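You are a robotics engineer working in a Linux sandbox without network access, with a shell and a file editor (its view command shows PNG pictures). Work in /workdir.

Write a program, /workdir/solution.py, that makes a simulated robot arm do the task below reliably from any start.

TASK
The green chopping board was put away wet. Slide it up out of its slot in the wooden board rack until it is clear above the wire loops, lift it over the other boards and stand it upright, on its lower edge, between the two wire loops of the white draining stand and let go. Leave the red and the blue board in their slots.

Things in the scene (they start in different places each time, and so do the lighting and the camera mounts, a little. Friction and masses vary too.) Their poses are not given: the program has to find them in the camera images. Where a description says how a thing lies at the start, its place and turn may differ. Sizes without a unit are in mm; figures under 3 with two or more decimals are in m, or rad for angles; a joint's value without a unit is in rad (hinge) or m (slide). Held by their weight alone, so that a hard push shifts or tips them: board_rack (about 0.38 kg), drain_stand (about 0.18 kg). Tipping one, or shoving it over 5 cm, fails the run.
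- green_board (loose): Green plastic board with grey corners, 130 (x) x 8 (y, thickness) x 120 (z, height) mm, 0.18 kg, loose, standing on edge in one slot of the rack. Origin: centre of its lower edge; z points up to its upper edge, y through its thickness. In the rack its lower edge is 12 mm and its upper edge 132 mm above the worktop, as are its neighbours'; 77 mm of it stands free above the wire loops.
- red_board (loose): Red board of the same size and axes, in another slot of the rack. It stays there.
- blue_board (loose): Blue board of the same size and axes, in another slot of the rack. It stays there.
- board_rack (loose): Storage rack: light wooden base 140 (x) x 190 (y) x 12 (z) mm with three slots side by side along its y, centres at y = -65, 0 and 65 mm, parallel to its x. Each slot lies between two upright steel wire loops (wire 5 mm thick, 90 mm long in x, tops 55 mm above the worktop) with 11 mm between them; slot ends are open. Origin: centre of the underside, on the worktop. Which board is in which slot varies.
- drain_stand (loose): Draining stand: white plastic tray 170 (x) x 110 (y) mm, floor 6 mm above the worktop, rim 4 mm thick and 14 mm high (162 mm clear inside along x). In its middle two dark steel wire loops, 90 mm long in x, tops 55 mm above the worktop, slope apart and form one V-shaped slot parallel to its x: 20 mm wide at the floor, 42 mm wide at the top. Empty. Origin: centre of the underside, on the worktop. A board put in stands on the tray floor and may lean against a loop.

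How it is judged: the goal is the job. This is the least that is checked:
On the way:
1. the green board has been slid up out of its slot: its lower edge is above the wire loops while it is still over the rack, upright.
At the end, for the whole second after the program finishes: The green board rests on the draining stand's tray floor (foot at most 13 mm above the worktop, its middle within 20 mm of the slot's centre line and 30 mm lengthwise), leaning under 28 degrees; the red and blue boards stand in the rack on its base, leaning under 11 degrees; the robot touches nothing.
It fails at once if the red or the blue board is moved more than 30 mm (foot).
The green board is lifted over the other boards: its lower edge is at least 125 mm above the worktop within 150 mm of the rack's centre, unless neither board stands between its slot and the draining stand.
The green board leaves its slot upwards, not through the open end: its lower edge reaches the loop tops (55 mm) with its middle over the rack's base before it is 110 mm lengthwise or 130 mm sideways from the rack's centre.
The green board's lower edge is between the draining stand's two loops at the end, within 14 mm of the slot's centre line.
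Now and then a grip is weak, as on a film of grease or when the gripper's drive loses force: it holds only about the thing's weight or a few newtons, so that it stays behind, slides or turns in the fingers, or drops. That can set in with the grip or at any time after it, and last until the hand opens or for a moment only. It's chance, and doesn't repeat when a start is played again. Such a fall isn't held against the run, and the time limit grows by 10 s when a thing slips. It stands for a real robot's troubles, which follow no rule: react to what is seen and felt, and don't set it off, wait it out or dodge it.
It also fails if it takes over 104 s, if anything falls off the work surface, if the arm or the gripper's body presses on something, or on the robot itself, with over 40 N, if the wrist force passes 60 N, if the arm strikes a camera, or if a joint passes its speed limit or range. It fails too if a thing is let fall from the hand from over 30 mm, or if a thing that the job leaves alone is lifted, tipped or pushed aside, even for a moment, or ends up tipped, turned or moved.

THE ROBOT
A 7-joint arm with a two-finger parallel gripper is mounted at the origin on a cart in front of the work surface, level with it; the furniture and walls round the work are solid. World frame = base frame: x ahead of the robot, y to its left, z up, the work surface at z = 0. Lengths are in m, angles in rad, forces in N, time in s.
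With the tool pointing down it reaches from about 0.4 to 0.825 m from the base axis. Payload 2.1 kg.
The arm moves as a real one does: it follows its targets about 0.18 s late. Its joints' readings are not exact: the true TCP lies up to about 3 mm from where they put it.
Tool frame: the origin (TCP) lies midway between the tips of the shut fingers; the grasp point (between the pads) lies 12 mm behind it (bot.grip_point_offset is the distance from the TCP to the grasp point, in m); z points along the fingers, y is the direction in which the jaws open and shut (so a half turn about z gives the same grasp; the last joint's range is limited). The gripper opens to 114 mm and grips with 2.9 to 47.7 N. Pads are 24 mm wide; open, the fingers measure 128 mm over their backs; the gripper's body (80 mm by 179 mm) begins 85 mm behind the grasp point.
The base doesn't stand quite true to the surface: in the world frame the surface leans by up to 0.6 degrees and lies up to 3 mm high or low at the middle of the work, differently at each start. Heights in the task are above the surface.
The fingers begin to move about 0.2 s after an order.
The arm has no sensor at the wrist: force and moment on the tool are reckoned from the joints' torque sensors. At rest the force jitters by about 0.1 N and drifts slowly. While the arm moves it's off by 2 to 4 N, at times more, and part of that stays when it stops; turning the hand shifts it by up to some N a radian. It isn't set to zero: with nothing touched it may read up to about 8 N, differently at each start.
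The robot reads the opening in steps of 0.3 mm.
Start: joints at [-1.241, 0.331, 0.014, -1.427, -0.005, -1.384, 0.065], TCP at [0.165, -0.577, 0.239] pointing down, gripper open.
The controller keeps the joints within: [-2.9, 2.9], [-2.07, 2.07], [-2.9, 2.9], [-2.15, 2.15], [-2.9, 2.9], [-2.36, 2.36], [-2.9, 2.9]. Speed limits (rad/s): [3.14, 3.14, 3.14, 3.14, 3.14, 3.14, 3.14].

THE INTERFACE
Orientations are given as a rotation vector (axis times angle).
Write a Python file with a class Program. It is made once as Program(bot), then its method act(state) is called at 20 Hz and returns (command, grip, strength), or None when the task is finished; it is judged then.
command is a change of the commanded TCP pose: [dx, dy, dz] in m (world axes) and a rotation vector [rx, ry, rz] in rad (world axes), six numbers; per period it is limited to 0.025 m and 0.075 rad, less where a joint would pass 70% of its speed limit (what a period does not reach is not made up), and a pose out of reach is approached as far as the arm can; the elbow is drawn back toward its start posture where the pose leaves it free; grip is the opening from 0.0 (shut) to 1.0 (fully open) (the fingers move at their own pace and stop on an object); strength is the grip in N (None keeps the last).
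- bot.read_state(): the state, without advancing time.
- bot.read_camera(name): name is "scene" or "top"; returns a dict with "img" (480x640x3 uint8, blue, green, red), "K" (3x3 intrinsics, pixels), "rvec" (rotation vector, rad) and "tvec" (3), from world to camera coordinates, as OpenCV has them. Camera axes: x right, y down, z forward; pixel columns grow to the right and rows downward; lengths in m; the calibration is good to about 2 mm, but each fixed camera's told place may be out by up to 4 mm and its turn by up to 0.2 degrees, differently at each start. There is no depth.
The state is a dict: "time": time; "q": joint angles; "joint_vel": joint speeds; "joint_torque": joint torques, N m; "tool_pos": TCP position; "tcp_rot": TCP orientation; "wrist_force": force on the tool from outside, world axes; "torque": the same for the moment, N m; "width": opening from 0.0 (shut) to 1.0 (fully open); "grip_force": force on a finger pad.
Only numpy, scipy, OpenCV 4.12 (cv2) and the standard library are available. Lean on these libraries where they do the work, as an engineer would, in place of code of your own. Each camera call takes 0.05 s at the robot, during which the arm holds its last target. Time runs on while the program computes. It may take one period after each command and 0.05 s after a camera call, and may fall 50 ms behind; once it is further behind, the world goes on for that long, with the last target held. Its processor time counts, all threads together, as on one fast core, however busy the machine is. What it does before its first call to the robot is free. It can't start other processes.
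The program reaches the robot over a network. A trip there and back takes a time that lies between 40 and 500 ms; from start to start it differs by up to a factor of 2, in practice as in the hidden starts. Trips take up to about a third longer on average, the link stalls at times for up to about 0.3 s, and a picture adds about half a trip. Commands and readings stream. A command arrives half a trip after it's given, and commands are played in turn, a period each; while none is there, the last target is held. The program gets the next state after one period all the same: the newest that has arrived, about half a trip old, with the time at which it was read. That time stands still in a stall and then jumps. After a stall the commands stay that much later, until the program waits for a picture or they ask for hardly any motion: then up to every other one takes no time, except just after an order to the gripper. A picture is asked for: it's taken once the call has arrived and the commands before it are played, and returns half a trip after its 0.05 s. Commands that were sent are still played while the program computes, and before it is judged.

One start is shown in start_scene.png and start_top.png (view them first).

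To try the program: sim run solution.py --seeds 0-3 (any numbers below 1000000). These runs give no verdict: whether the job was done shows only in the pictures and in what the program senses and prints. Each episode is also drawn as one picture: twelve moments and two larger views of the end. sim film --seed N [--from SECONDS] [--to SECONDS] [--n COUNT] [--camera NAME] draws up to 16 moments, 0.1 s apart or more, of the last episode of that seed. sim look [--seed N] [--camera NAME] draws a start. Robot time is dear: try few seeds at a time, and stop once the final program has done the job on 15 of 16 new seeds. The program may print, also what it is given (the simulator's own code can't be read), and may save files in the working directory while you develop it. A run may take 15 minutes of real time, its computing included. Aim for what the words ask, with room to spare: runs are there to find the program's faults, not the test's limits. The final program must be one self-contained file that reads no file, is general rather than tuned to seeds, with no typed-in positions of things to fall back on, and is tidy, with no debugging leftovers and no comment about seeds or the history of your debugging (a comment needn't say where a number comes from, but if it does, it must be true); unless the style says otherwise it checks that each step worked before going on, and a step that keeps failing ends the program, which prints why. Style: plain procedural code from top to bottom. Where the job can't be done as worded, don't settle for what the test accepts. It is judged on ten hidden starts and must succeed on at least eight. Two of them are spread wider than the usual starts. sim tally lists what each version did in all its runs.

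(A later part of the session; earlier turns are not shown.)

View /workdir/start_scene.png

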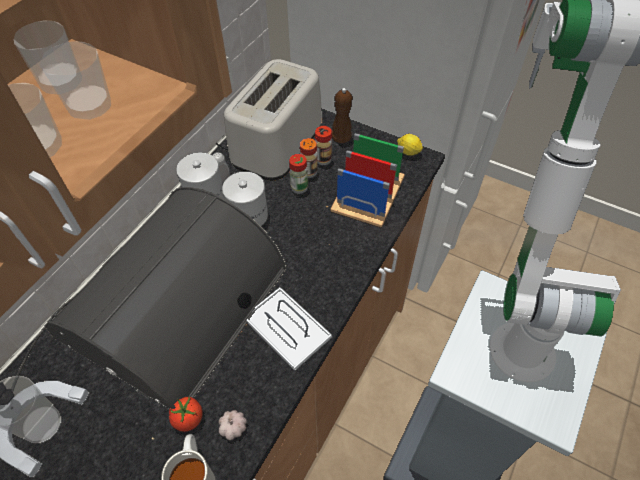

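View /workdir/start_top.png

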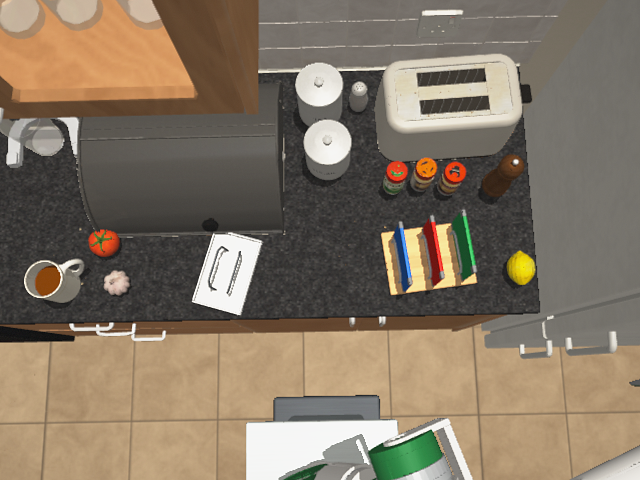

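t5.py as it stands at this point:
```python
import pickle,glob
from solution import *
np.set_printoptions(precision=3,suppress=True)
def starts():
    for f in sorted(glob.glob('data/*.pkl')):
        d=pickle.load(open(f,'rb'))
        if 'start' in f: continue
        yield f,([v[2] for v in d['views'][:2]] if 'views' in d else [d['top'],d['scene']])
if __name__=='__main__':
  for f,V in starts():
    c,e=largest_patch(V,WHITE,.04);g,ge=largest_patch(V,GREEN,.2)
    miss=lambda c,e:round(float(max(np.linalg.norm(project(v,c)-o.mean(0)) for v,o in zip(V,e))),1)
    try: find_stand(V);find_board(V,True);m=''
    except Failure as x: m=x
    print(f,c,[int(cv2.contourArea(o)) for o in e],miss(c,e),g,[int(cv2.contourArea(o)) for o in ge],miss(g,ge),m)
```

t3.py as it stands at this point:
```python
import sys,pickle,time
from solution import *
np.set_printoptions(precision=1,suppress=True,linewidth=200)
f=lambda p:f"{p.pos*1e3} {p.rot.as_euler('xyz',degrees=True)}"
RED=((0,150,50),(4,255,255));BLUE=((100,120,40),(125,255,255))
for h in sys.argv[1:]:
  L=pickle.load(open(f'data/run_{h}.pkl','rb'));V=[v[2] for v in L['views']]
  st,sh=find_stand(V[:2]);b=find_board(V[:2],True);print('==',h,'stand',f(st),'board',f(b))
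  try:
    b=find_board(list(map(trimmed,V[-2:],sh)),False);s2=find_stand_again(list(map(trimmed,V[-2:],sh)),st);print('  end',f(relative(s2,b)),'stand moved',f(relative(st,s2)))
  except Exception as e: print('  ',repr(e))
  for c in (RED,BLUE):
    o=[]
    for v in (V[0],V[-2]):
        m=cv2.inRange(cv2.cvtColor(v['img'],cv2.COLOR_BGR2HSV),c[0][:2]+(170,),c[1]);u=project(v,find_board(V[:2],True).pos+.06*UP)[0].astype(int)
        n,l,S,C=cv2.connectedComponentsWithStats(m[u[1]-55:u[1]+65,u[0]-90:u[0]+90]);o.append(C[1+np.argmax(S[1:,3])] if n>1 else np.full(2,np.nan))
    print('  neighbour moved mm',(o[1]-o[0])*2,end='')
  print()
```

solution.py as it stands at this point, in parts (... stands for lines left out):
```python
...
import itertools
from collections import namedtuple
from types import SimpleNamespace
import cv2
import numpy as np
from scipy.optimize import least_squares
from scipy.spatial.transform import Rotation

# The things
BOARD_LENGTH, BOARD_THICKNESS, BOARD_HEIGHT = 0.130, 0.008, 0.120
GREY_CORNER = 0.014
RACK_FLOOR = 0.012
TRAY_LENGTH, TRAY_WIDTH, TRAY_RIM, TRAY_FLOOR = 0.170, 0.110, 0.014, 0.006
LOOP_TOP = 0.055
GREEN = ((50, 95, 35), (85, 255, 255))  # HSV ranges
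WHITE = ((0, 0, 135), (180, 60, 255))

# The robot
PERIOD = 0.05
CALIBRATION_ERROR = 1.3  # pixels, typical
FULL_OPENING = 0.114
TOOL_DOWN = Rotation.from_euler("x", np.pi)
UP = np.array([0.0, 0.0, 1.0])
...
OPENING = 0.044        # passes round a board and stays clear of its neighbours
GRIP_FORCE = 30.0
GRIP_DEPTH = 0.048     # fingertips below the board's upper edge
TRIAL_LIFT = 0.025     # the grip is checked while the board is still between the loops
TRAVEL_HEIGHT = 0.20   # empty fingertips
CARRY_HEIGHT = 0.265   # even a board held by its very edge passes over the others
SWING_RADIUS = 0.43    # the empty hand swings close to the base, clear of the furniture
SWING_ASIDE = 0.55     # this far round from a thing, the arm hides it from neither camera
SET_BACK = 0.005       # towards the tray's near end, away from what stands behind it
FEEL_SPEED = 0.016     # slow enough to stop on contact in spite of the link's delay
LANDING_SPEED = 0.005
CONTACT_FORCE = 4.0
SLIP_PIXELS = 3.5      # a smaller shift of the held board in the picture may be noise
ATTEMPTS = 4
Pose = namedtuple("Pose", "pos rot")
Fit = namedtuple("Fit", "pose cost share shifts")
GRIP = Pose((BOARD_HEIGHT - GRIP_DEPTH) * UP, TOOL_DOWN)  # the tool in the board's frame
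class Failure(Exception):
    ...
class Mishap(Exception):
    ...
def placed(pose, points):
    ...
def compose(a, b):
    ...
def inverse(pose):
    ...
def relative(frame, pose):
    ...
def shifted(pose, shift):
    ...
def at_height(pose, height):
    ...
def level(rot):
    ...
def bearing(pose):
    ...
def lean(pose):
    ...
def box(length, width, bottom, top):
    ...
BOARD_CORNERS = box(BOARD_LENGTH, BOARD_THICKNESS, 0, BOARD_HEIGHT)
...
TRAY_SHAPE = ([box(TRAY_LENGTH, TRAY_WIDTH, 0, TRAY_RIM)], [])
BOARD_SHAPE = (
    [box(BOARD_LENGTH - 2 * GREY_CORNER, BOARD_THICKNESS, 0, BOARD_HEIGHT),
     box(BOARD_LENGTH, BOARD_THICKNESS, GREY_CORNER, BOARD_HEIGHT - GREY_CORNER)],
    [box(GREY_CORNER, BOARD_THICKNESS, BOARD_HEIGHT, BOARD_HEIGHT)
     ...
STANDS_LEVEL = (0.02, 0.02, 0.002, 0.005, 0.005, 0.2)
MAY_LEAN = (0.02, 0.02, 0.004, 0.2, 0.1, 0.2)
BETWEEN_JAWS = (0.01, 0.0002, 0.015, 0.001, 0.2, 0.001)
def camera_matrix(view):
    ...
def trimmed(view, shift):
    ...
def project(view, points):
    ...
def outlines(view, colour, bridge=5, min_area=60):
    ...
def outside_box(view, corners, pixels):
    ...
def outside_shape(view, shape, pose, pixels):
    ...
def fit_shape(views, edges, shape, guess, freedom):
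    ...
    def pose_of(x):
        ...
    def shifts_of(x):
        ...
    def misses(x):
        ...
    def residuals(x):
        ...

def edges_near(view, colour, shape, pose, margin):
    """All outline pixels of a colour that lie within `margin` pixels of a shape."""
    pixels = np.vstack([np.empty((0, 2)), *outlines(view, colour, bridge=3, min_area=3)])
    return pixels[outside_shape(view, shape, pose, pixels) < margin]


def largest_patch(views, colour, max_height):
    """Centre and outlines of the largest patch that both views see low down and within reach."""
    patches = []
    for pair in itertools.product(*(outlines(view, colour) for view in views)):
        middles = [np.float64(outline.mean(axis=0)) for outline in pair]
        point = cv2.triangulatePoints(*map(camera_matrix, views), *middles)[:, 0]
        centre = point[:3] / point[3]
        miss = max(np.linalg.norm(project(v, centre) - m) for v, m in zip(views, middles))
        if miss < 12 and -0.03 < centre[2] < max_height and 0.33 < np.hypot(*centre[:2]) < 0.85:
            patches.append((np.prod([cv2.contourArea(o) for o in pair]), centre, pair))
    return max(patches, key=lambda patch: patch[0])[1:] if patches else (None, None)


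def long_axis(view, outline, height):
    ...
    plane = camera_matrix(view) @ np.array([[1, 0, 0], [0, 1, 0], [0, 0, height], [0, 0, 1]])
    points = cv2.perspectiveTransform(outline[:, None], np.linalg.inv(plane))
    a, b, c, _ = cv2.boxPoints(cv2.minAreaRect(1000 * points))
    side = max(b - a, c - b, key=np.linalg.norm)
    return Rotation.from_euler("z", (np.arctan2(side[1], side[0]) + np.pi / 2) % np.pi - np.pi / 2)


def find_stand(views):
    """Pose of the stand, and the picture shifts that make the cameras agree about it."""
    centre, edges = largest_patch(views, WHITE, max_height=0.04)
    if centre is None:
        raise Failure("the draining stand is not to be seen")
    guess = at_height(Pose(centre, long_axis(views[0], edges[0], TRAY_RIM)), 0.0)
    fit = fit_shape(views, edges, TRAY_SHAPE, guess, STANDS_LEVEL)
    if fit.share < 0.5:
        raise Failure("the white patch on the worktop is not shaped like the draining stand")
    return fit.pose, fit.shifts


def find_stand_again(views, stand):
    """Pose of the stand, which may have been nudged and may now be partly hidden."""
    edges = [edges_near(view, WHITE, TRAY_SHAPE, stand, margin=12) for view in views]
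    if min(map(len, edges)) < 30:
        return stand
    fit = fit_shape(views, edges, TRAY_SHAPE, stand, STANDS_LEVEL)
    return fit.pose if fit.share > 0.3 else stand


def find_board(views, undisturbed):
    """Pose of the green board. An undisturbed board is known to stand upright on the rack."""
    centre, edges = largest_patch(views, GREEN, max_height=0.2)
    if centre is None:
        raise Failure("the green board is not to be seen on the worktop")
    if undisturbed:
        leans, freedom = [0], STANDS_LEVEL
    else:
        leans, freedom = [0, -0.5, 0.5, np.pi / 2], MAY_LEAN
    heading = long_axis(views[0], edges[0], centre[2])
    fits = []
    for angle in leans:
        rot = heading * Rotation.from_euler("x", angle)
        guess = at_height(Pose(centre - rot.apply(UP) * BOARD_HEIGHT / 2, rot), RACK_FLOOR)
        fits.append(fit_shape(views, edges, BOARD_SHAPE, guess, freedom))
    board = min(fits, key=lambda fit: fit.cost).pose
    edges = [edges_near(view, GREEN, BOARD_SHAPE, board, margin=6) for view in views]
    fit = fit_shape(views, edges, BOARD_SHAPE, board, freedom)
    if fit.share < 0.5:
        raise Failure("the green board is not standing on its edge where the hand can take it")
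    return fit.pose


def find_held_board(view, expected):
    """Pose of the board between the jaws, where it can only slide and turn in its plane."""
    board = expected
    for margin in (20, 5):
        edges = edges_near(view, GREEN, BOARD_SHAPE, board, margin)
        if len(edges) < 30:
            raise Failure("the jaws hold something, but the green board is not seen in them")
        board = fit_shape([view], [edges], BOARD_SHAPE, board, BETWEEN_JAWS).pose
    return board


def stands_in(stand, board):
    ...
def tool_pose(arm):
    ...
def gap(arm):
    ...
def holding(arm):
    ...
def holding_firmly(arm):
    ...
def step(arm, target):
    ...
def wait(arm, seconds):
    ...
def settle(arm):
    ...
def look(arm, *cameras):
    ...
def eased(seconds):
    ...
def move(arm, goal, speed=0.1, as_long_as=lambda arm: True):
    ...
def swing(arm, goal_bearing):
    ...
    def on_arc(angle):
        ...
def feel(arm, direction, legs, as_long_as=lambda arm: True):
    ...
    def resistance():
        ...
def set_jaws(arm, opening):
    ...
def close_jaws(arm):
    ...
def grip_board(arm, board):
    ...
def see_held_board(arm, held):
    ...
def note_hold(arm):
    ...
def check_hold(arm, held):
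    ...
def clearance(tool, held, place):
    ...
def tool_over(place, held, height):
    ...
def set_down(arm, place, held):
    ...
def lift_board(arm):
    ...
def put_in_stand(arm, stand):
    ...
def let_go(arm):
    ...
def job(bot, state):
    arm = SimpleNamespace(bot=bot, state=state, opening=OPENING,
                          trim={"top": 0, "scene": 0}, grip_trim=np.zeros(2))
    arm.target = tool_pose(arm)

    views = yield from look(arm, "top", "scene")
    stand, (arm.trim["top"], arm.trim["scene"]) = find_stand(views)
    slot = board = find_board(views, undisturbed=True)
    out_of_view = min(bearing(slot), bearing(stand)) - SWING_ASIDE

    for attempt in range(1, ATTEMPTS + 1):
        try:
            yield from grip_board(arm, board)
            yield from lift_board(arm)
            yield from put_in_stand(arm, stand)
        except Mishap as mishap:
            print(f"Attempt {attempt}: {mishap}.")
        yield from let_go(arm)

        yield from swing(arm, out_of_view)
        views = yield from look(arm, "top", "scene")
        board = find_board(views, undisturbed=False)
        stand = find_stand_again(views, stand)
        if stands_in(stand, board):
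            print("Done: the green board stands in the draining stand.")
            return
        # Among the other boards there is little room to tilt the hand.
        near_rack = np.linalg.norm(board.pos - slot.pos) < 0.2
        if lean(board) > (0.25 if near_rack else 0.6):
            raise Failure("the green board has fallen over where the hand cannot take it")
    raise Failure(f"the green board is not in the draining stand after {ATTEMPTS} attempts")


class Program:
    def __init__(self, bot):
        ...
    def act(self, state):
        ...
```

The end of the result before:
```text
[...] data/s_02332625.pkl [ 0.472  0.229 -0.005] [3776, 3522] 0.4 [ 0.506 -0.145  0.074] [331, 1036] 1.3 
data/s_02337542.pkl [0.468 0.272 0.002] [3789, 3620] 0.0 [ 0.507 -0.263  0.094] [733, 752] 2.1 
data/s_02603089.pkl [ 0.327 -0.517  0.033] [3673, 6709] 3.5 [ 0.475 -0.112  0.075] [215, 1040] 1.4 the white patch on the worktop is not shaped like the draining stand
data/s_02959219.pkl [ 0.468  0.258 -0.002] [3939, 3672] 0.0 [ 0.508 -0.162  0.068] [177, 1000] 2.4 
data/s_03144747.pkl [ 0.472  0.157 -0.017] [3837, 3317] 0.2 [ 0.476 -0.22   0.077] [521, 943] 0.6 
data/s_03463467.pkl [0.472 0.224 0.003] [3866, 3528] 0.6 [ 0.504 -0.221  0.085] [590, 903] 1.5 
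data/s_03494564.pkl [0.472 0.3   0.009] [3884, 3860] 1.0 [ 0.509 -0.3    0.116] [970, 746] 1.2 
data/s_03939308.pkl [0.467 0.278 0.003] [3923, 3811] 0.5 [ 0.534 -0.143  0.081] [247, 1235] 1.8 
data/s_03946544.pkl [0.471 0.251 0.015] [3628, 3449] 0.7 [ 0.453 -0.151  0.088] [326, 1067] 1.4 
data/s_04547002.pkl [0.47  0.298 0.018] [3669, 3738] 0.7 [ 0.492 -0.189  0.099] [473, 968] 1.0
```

```bash
cd /workdir; python3 - <<'E'
s=open('solution.py').read()
def rep(a,b):
    global s
    assert s.count(a)==1,(s.count(a),a); s=s.replace(a,b)
rep('''def largest_patch(views, colour, max_height):
    """Centre and outlines of the largest patch that both views see low down and within reach."""''','''def largest_patches(views, colour, max_height):
    """Centres and outlines of the largest patches that both views see low down and in reach."""''')
rep("    return max(patches, key=lambda patch: patch[0])[1:] if patches else (None, None)\n","    patches.sort(key=lambda patch: -patch[0])\n    return [(centre, pair) for _, centre, pair in patches[:5]]\n")
a=s.index("    centre, edges = largest_patch(views, WHITE");b=s.index("def find_stand_again")
s=s[:a]+'''    for centre, edges in largest_patches(views, WHITE, max_height=0.05):
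        guess = at_height(Pose(centre, long_axis(views[0], edges[0], TRAY_RIM)), 0.0)
        fit = fit_shape(views, edges, TRAY_SHAPE, guess, STANDS_LEVEL)
        if fit.share > 0.6:
            return fit.pose, fit.shifts
    raise Failure("nothing white on the worktop is shaped like the draining stand")


'''+s[b:]
a=s.index("    centre, edges = largest_patch(views, GREEN");b=s.index("def find_held_board")
s=s[:a]+'''    leans, freedom = ([0], STANDS_LEVEL) if undisturbed else ([0, -0.5, 0.5, np.pi / 2], MAY_LEAN)
    for centre, edges in largest_patches(views, GREEN, max_height=0.2):
        heading = long_axis(views[0], edges[0], centre[2])
        fits = []
        for angle in leans:
            rot = heading * Rotation.from_euler("x", angle)
            guess = at_height(Pose(centre - rot.apply(UP) * BOARD_HEIGHT / 2, rot), RACK_FLOOR)
            fits.append(fit_shape(views, edges, BOARD_SHAPE, guess, freedom))
        rough = min(fits, key=lambda fit: fit.cost)
        if rough.share > 0.5:
            edges = [edges_near(view, GREEN, BOARD_SHAPE, rough.pose, margin=6) for view in views]
            return fit_shape(views, edges, BOARD_SHAPE, rough.pose, freedom).pose
    raise Failure("nothing green on the worktop is shaped like the board")


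'''+s[b:]
open('solution.py','w').write(s)
E
cat > t6.py <<'E'
from t5 import *
import solution as S
_f=S.fit_shape;sh=[]
def g(*a):
    r=_f(*a);sh.append(round(float(r.share),2));return r
S.fit_shape=g
T=[]
for f,V in starts():
    sh.clear();s0=find_stand(V)[0];b0=find_board(V,True);line=f'{f[5:-4]} {sh} '
    for v in V:
        c=project(v,b0.pos+.06*UP)[0].astype(int)-40
        im=cv2.resize(v['img'][c[1]:c[1]+80,c[0]:c[0]+80],None,fx=2,fy=2,interpolation=cv2.INTER_CUBIC)
        cv2.polylines(im,[cv2.convexHull(((project(v,placed(b0,BOARD_CORNERS))-c)*2+1).astype(np.int32))],True,(255,0,255));T.append(im)
    for gain in (.7,1.3,(.85,1,1.1),(1.1,1,.85)):
        W=[dict(v,img=np.uint8(np.clip(v['img']*np.array(gain),0,255))) for v in V]
        for fn,p in((lambda:find_stand(W)[0],s0),(lambda:find_board(W,True),b0)):
            try: r=relative(p,fn());line+=' %.0f/%.0f'%(np.linalg.norm(r.pos)*1e3,np.degrees(r.rot.magnitude()))
            except Failure: line+=' FAIL'
        line+=' |'
    print(line)
while len(T)%12:T.append(T[0]*0)
cv2.imwrite('a.png',np.vstack([np.hstack(T[i:i+12]) for i in range(0,len(T),12)]))
E
python3 t6.py
```

View /workdir/a.png

```text
run_00127464 [0.81, 0.85, 0.8]  2/0 0/0 | FAIL 0/0 | FAIL 1/0 | 3/0 0/0 |
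run_00264700 [0.87, 0.77, 0.76]  3/0 0/0 | 2/0 0/0 | 4/0 0/0 | 0/0 0/0 |
run_00275227 [0.88, 0.87, 0.87]  2/0 0/0 | 2/0 0/0 | 1/0 0/0 | 0/0 1/0 |
run_00388664 [1.0, 0.78, 0.79]  1/0 0/0 | 3/0 0/0 | 1/0 0/0 | 1/0 0/0 |
run_00398111 [0.98, 0.66, 0.66]  4/0 0/0 | 2/0 0/0 | 3/0 0/0 | 0/0 0/0 |
run_00595663 [0.88, 0.85, 0.71]  2/0 3/0 | 3/0 0/0 | 1/0 1/0 | 0/0 1/0 |
run_00973136 [0.99, 0.72, 0.64]  2/0 0/0 | 2/0 0/0 | 3/0 0/0 | 0/0 1/0 |
run_01318818 [0.97, 0.94, 0.77]  2/0 0/0 | 3/0 0/0 | 2/0 1/0 | 1/0 1/0 |
run_01399336 [0.89, 0.82, 0.82]  2/0 0/0 | 3/0 0/0 | 2/0 1/1 | 1/0 0/1 |
run_01657884 [0.92, 0.96, 0.77]  3/0 0/0 | 3/0 0/0 | 1/0 0/0 | 1/0 0/0 |
run_01769483 [0.91, 0.87, 0.87]  2/0 0/0 | 3/0 0/0 | FAIL 0/0 | 0/0 0/0 |
run_01893407 [0.92, 0.7, 0.68]  2/0 0/0 | FAIL 0/0 | 4/0 0/0 | 1/0 0/0 |
run_02184172 [0.89, 0.72, 0.67]  FAIL 0/0 | FAIL 0/0 | 2/0 2/0 | 0/0 0/0 |
run_02675927 [0.9, 0.68, 0.66]  2/0 0/0 | 3/0 0/0 | 2/0 0/0 | 0/0 0/0 |
run_03002659 [0.86, 0.68, 0.72]  2/0 0/0 | 2/0 0/0 | 2/0 0/0 | FAIL 0/0 |
run_03169573 [1.0, 0.61, 0.59]  3/0 0/0 | 3/0 0/0 | 2/0 1/1 | 0/0 0/0 |
run_03170393 [0.92, 0.66, 0.67]  2/0 0/0 | 3/0 0/0 | 2/0 0/0 | 1/0 1/0 |
run_03386501 [0.86, 0.85, 0.84]  2/0 0/0 | 3/0 0/0 | 1/0 1/1 | 1/0 1/0 |
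run_03645844 [0.85, 0.67, 0.66]  2/0 0/0 | 2/0 0/0 | FAIL 1/0 | 0/0 1/1 |
run_03757720 [0.85, 0.64, 0.65]  2/0 0/0 | 3/0 0/0 | 2/0 0/0 | 2/0 0/0 |
run_04137246 [0.89, 0.66, 0.66]  3/0 0/0 | 2/0 0/0 | 3/1 0/0 | 0/0 0/0 |
run_04605978 [0.86, 0.86, 0.79]  3/0 0/0 | 2/0 0/0 | FAIL 0/0 | 0/0 0/0 |
s_00094988 [0.93, 0.6, 0.6]  2/0 0/0 | 2/0 0/0 | 3/0 1/0 | 0/0 1/1 |
s_00174789 [1.0, 0.62, 0.62]  2/0 0/0 | FAIL 0/0 | 4/0 1/0 | 0/0 1/0 |
s_00211938 [0.92, 0.79, 0.79]  2/0 0/0 | 3/0 0/0 | 2/0 0/0 | 1/0 0/0 |
s_00318826 [0.92, 0.93, 0.87]  2/0 0/0 | 3/0 0/0 | FAIL 0/0 | 0/0 0/0 |
s_00383575 [0.77, 0.66, 0.65]  2/0 0/0 | 1/0 0/0 | FAIL 0/0 | 0/0 1/0 |
s_00774872 [0.97, 0.63, 0.63]  2/0 0/0 | 3/0 0/0 | 2/0 0/0 | 0/0 0/0 |
s_01201375 [1.0, 0.68, 0.67]  2/0 0/0 | 2/0 0/0 | 3/0 0/0 | 0/0 0/0 |
s_01277441 [0.96, 0.67, 0.67]  2/0 0/0 | 2/0 0/0 | 2/0 0/0 | 0/0 1/0 |
s_01304236 [0.92, 0.58, 0.57]  1/0 0/0 | 3/0 0/0 | 2/0 0/0 | 0/0 1/1 |
s_01329686 [0.94, 0.69, 0.68]  3/0 0/0 | 5/1 0/0 | 1/0 6/0 | 0/0 9/0 |
s_01708596 [0.83, 0.81, 0.81]  2/0 0/0 | 2/0 0/0 | 1/0 0/0 | 0/0 0/0 |
s_01736843 [0.97, 0.6, 0.6]  3/0 0/0 | 5/0 0/0 | 2/0 1/0 | 0/0 2/1 |
s_02151720 [0.87, 0.6, 0.6]  2/1 0/0 | 2/0 0/0 | 3/1 1/0 | 0/0 0/0 |
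s_02167778 [1.0, 0.64, 0.65]  3/0 0/0 | 5/0 0/0 | FAIL 1/1 | 0/0 0/0 |
s_02171603 [0.06, 0.85, 0.96, 0.96]  2/0 0/0 | FAIL 0/0 | 3/0 2/0 | 0/0 1/0 |
s_02332625 [0.93, 0.83, 0.82]  3/0 0/0 | FAIL 0/0 | 4/0 0/0 | 1/0 0/0 |
s_02337542 [0.95, 0.66, 0.64]  2/0 0/0 | 3/0 0/0 | 1/0 2/1 | 0/0 0/0 |
s_02603089 [0.04, 1.0, 0.83, 0.8]  3/0 0/0 | 3/0 0/0 | 3/0 0/0 | 1/0 1/1 |
s_02959219 [1.0, 0.79, 0.77]  3/0 0/0 | 4/0 0/0 | 3/0 1/1 | 0/0 1/0 |
s_03144747 [0.07, 1.0, 0.66, 0.66]  3/0 0/0 | 3/0 0/0 | 3/0 0/0 | 1/0 0/0 |
s_03463467 [0.92, 0.65, 0.65]  2/0 0/0 | 3/0 0/0 | FAIL 0/0 | 0/0 0/0 |
s_03494564 [0.99, 0.76, 0.67]  2/0 0/0 | 3/0 0/0 | FAIL 0/0 | 0/0 1/0 |
s_03939308 [1.0, 0.97, 0.87]  3/0 0/0 | 3/0 0/0 | 3/0 5/0 | 0/0 0/0 |
s_03946544 [0.9, 0.83, 0.83]  2/0 0/0 | 3/0 0/0 | 3/0 0/0 | 1/0 1/0 |
s_04547002 [0.88, 0.7, 0.7]  2/0 0/0 | 3/0 0/0 | 1/0 0/0 | 1/0 1/0 |
```

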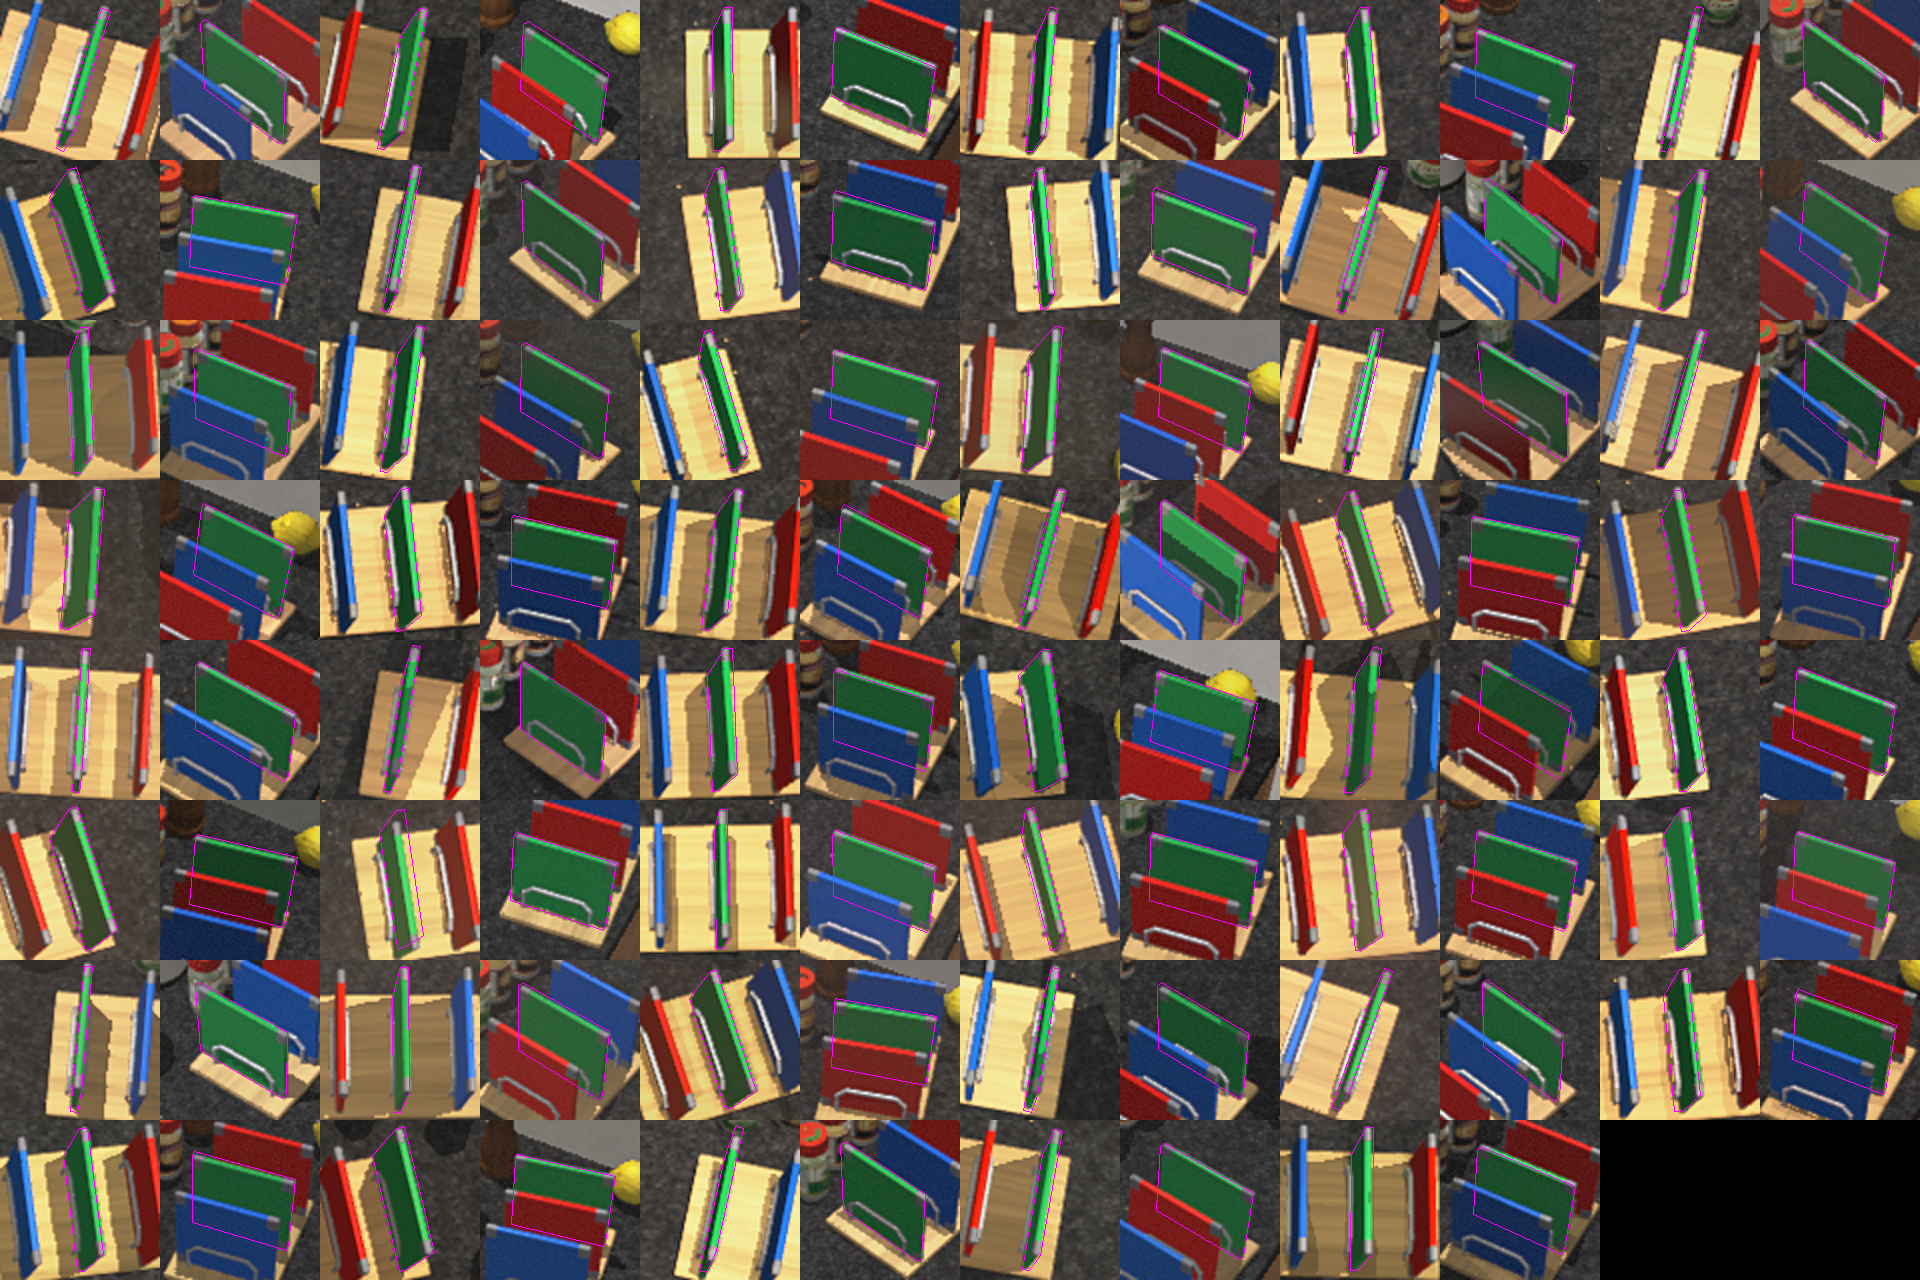

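```bash
cd /workdir; python3 - <<'E'
s=open('solution.py').read()
def rep(a,b):
    global s
    assert s.count(a)==1,(s.count(a),a); s=s.replace(a,b)
rep('''GREEN = ((50, 95, 35), (85, 255, 255))  # HSV ranges
WHITE = ((0, 0, 135), (180, 60, 255))
''','''
# HSV ranges. Which of the whites picks out the tray depends on the light.
GREEN = ((38, 70, 25), (88, 255, 255))
WHITES = [((0, 0, value), (180, saturation, 255))
          for value in (100, 135, 180) for saturation in (60, 100)]
''')
a=s.index("def find_stand(views");b=s.index("    if min(map(len, edges))")
s=s[:a]+'''def find_stand(views):
    """The best fit of the stand, and the range of white that gave it."""
    found = []
    for white in WHITES:
        for centre, edges in largest_patches(views, white, max_height=0.05):
            guess = at_height(Pose(centre, long_axis(views[0], edges[0], TRAY_RIM)), 0.0)
            fit = fit_shape(views, edges, TRAY_SHAPE, guess, STANDS_LEVEL)
            if fit.share > 0.6:
                found.append((fit, white))
                break
    if not found:
        raise Failure("nothing white on the worktop is shaped like the draining stand")
    return max(found, key=lambda candidate: candidate[0].share)


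def find_stand_again(views, stand, white):
    """Pose of the stand, which may have been nudged and may now be partly hidden."""
    edges = [edges_near(view, white, TRAY_SHAPE, stand, margin=12) for view in views]
'''+s[b:]
rep('''    stand, (arm.trim["top"], arm.trim["scene"]) = find_stand(views)
''','''    stand_fit, white = find_stand(views)
    stand = stand_fit.pose
    # From here on, pictures are shifted so that both cameras agree about the stand.
    arm.trim["top"], arm.trim["scene"] = stand_fit.shifts
''')
rep("stand = find_stand_again(views, stand)","stand = find_stand_again(views, stand, white)")
rep("rough.share > 0.5","rough.share > 0.4")
open('solution.py','w').write(s)
t=open('t3.py').read().replace("st,sh=find_stand(V[:2]);","F,wh=find_stand(V[:2]);st,sh=F.pose,F.shifts;").replace("sh)),st)","sh)),st,wh)")
t=t.replace("  try:","""  z=None;o=[]
  for i,n,v in L['views'][2:]:
    s=L['steps'][min(i+1,len(L['steps'])-1)][0]
    if n=='scene' and 4<s['width']*114<12:
        e=compose(Pose(s['tool_pos'],Rotation.from_rotvec(s['tcp_rot'])),inverse(GRIP));v=trimmed(v,sh[1])
        d=project(v,placed(find_held_board(v,e),BOARD_CORNERS))-project(v,placed(e,BOARD_CORNERS))
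        if z is None:z=d.mean(0)
        o.append(np.linalg.norm(d-z,axis=1).max())
    else: z=None
  print('  px',np.array(o),end='')
  try:""")
open('t3.py','w').write(t)
t=open('t6.py').read().replace("find_stand(V)[0];","find_stand(V)[0].pose;n=len(sh);mx=max(sh);sh[:]=[n,mx];").replace("find_stand(W)[0]","find_stand(W)[0].pose")
open('t6.py','w').write(t)
E
python3 t3.py $(ls data | sed -n 's/run_\(.*\).pkl/\1/p') | grep px > o3.txt & time python3 t6.py; wait; cat o3.txt
```

View /workdir/a.png

```text
run_00127464 [13, 0.81, 0.86, 0.8]  0/0 0/0 | 0/0 0/0 | 2/0 1/0 | 3/0 1/0 |
run_00264700 [7, 0.87, 0.8, 0.78]  0/0 0/0 | 0/0 0/0 | 2/0 1/0 | 2/0 0/0 |
run_00275227 [6, 0.88, 0.92, 0.92]  3/0 0/0 | 3/0 0/0 | 1/0 0/0 | 1/0 FAIL |
run_00388664 [6, 1.0, 0.82, 0.82]  0/0 0/0 | 0/0 0/0 | 1/0 0/0 | 1/0 FAIL |
run_00398111 [13, 0.99, 0.67, 0.67]  2/0 0/0 | 3/0 0/0 | 0/0 0/0 | 0/0 1/0 |
run_00595663 [6, 0.88, 0.86, 0.77]  0/0 0/0 | 0/0 0/0 | 1/0 1/0 | 1/0 FAIL |
run_00973136 [6, 0.99, 0.76, 0.65]  1/0 0/0 | 0/0 0/0 | 1/0 0/0 | 0/0 1/0 |
run_01318818 [7, 0.99, 0.95, 0.91]  3/0 0/0 | 1/0 0/0 | 2/0 0/0 | 0/0 1/0 |
run_01399336 [6, 0.89, 0.84, 0.85]  0/0 0/0 | 0/0 0/0 | 1/0 0/0 | 1/0 1/3 |
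run_01657884 [7, 0.92, 0.96, 0.95]  1/0 0/0 | 0/0 0/0 | 1/0 0/0 | 0/0 4/7 |
run_01769483 [6, 0.91, 0.87, 0.86]  0/0 0/0 | 0/0 0/0 | 1/0 0/0 | 0/0 1/0 |
run_01893407 [8, 0.92, 0.72, 0.73]  1/0 0/0 | 0/0 0/0 | 1/0 0/0 | 1/0 1/0 |
run_02184172 [7, 0.89, 0.76, 0.71]  2/0 0/0 | 1/0 0/0 | 1/0 2/0 | 0/0 1/0 |
run_02675927 [6, 0.93, 0.75, 0.75]  3/0 0/0 | 0/0 0/0 | 3/0 0/0 | 3/0 FAIL |
run_03002659 [8, 0.86, 0.72, 0.74]  3/0 0/0 | 0/0 0/0 | 2/0 1/0 | 0/0 FAIL |
run_03169573 [6, 1.0, 0.66, 0.66]  1/0 0/0 | 0/0 0/0 | 1/0 1/0 | 1/0 FAIL |
run_03170393 [6, 0.92, 0.76, 0.82]  0/0 0/0 | 0/0 0/0 | 0/0 0/0 | 0/0 1/1 |
run_03386501 [7, 0.86, 0.86, 0.85]  0/0 0/0 | 0/0 0/0 | 1/0 0/0 | 1/0 0/0 |
run_03645844 [7, 0.91, 0.65, 0.65]  3/0 0/0 | 1/0 0/0 | 2/0 0/0 | 0/0 1/0 |
run_03757720 [6, 0.87, 0.66, 0.66]  4/0 0/0 | 0/0 0/0 | 2/0 1/0 | 0/0 1/1 |
run_04137246 [7, 0.9, 0.67, 0.67]  3/0 0/0 | 0/0 0/0 | 1/0 0/0 | 0/0 1/0 |
run_04605978 [8, 0.86, 0.86, 0.85]  2/0 0/0 | 5/0 0/0 | 3/0 0/0 | 0/0 0/0 |
s_00094988 [7, 0.93, 0.65, 0.65]  0/0 0/0 | 2/0 0/0 | 1/0 1/0 | 0/0 1/0 |
s_00174789 [9, 1.0, 0.66, 0.65]  1/0 0/0 | 0/0 0/0 | 1/0 1/0 | 0/0 0/0 |
s_00211938 [6, 0.92, 0.8, 0.8]  1/0 0/0 | 0/0 0/0 | 2/0 0/0 | 1/0 1/0 |
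s_00318826 [7, 0.92, 0.97, 0.96]  0/0 0/0 | 0/0 0/0 | 1/0 0/0 | 0/0 0/0 |
s_00383575 [7, 0.78, 0.66, 0.66]  2/0 0/0 | 0/0 0/0 | 1/0 0/0 | 2/0 1/1 |
s_00774872 [6, 0.97, 0.64, 0.64]  0/0 0/0 | 0/0 0/0 | 1/0 0/0 | 0/0 1/0 |
s_01201375 [8, 1.0, 0.69, 0.68]  1/0 0/0 | 0/0 0/0 | 2/0 0/0 | 0/0 0/0 |
s_01277441 [6, 1.0, 0.68, 0.68]  3/0 0/0 | 1/0 0/0 | 1/0 0/0 | 1/0 FAIL |
s_01304236 [6, 0.92, 0.73, 0.62]  0/0 0/0 | 0/0 0/0 | 1/0 1/1 | 0/0 FAIL |
s_01329686 [8, 0.94, 0.83, 0.83]  1/0 0/0 | 0/0 0/0 | 1/0 0/0 | 0/0 1/1 |
s_01708596 [7, 0.83, 0.81, 0.81]  0/0 0/0 | 2/0 0/0 | 1/0 0/0 | 1/0 1/3 |
s_01736843 [7, 0.97, 0.79, 0.8]  0/0 0/0 | 0/0 0/0 | 1/0 0/1 | 0/0 0/0 |
s_02151720 [6, 0.87, 0.59, 0.59]  2/0 0/0 | 2/0 0/0 | 1/0 1/0 | 2/0 1/0 |
s_02167778 [10, 1.0, 0.64, 0.65]  0/0 0/0 | 0/0 0/0 | 3/0 1/0 | 0/0 4/1 |
s_02171603 [13, 0.85, 0.95, 0.95]  0/0 0/0 | 0/0 0/0 | 1/0 0/0 | 0/0 1/0 |
s_02332625 [9, 0.93, 0.85, 0.84]  1/0 0/0 | 1/0 0/0 | 3/0 0/0 | 1/0 0/0 |
s_02337542 [6, 0.95, 0.76, 0.66]  3/0 0/0 | 0/0 0/0 | 2/0 0/0 | 1/0 0/0 |
s_02603089 [7, 1.0, 0.8, 0.83]  0/0 0/0 | 0/0 0/0 | 1/0 0/0 | 1/0 FAIL |
s_02959219 [7, 1.0, 0.86, 0.84]  1/0 0/0 | 1/0 0/0 | 1/0 1/0 | 0/0 1/0 |
s_03144747 [7, 1.0, 0.66, 0.67]  1/0 0/0 | 1/0 0/0 | 1/0 0/0 | 1/0 0/0 |
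s_03463467 [6, 0.92, 0.66, 0.66]  1/0 0/0 | 3/0 0/0 | 0/0 0/0 | 0/0 5/1 |
s_03494564 [6, 1.0, 0.8, 0.76]  4/0 0/0 | 3/0 0/0 | 5/0 0/0 | 3/0 1/0 |
s_03939308 [6, 1.0, 0.98, 0.91]  1/0 0/0 | 0/0 0/0 | 2/0 2/0 | 0/0 FAIL |
s_03946544 [8, 0.92, 0.83, 0.83]  3/0 0/0 | 0/0 0/0 | 2/0 0/0 | 0/0 1/0 |
s_04547002 [6, 0.88, 0.69, 0.71]  4/0 0/0 | 0/0 0/0 | 5/0 1/0 | 4/0 0/1 |
  px [0.3 0.4 0.1 0.2 0.5 0.8]  end [-5.2 -1.1  5.3] [ 0.2 -0.5 -0.1] stand moved [ 0.5 -0.  -0.1] [-0.  -0.1 -0. ]
  px [0.5 0.5 1.9 1.5]  end [-2.4  2.2  5.3] [ 0.9 -1.  -0.5] stand moved [ 0.5  0.5 -0.8] [-0.  -0.   0.3]
  px [0.6 1.  1.2]   Failure('nothing green on the worktop is shaped like the board')
  px [0.2 0.7 1.3 1.1]  end [-1.  -1.4  5.9] [ 0.5 -1.  -0.8] stand moved [ 1.1 -0.7 -1.1] [0.  0.1 0.1]
  px [0.8 1.  1.1 1.5]  end [-5.1 -1.7  7.1] [ 0.1 -1.4 -0.6] stand moved [ 1.9 -0.8 -2.4] [0.  0.1 0.2]
  px [0.5 2.  1.2 1.4]  end [-6.6 -1.7  4.5] [-0.3 -0.6 -0.8] stand moved [ 0.5 -0.3 -0.7] [-0.   0.   0.2]
  px [0.3 0.9 1.2 1.3]  end [-5.2  1.9  5.4] [-0.  -0.3 -0.3] stand moved [ 0.3 -0.5 -0.1] [-0. -0. -0.]
  px [5.8]  end [-7.9  1.7  3.2] [ 0.3  0.  -0.1] stand moved [-0.3  0.8  0.9] [-0.1 -0.1 -0. ]
  px [0.4 0.4 0.8]   Failure('nothing green on the worktop is shaped like the board')
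  px [0.1 7.5 0.9 1.2 1.8 2.8 4.2]  end [-12.3  -0.9   3.7] [-0.2 -0.5  0.8] stand moved [ 4.   3.1 -0.7] [-0.  0. -1.]
  px [0.1 0.5 2.1 1. ]  end [-6.9 -2.   5.4] [-0.2 -1.1 -0. ] stand moved [ 1.4 -0.8 -1.8] [-0.1  0.1 -0.5]
  px [0.3 0.4 1.  0.9]  end [-4.1  0.5  3.4] [ 0.9 -0.3  0. ] stand moved [-0.1  0.6  0.8] [-0.1 -0.  -0.1]
  px [0.3 1.6 1.  0.5 1.1 2.  2.6]  end [-6.6 -3.8  5.5] [-0.6 -1.  -0.1] stand moved [-1.7 -0.2 -0.4] [-0.   0.1  0.1]
  px [0.6 0.8 1.  1. ]  end [-0.4 -2.2  2.6] [ 0.5 -1.6 -0. ] stand moved [-0.6  0.7  1.3] [-0.  -0.1  0.1]
  px [0.2 0.3 0.5 1.7]  end [-0.6 -3.   4.1] [ 0.  -0.6 -0.6] stand moved [ 0.3  0.4 -0.3] [-0.   0.   0.3]
  px [0.4 1.4 0.8 1.3]  end [-5.  -1.6  4.6] [-0.2 -0.3 -0.6] stand moved [ 0.5 -0.5 -0.5] [0.  0.  0.2]
  px [ 0.4  1.4 17.   1. ]  end [-3.  -1.   5.1] [-0.3 -1.7 -1. ] stand moved [ 1.  -0.7 -1. ] [0.1 0.  0.2]
  px [0.2 0.3 0.5 0.5 1.7 0.7]  end [-6.8  3.8  4.8] [ 0.3 -0.6 -0.6] stand moved [ 0.8 -0.1 -0.4] [-0. -0. -0.]
  px [0.2 0.9 1.  0.6 0.4 0.3 0.5]  end [2.8 1.9 2.3] [ 0.3 -0.3 -0.4] stand moved [-7.4 -3.7  1.9] [-0.1 -0.1  0.5]
  px [0.4 0.8 0.8 0.7]  end [-3.3 -4.5  3.7] [ 0.2 -0.3 -0.2] stand moved [-0.2  1.1  0.9] [-0.1 -0.   0.1]
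  px [0.7 0.5 0.2 0.2 0.5 1.3]  end [-3.3  0.6  1.8] [ 0.7 -1.3 -0.6] stand moved [-0.7  0.7  1.1] [-0.  -0.1  0.1]
  px [12.   1.   0.8  1.3]  end [-5.2 -0.7  6.4] [-0.  -0.7 -0.1] stand moved [ 0.9 -0.5 -1.6] [-0.  0.  0.]

real	1m18.639s
user	2m34.678s
sys	0m4.157s
```

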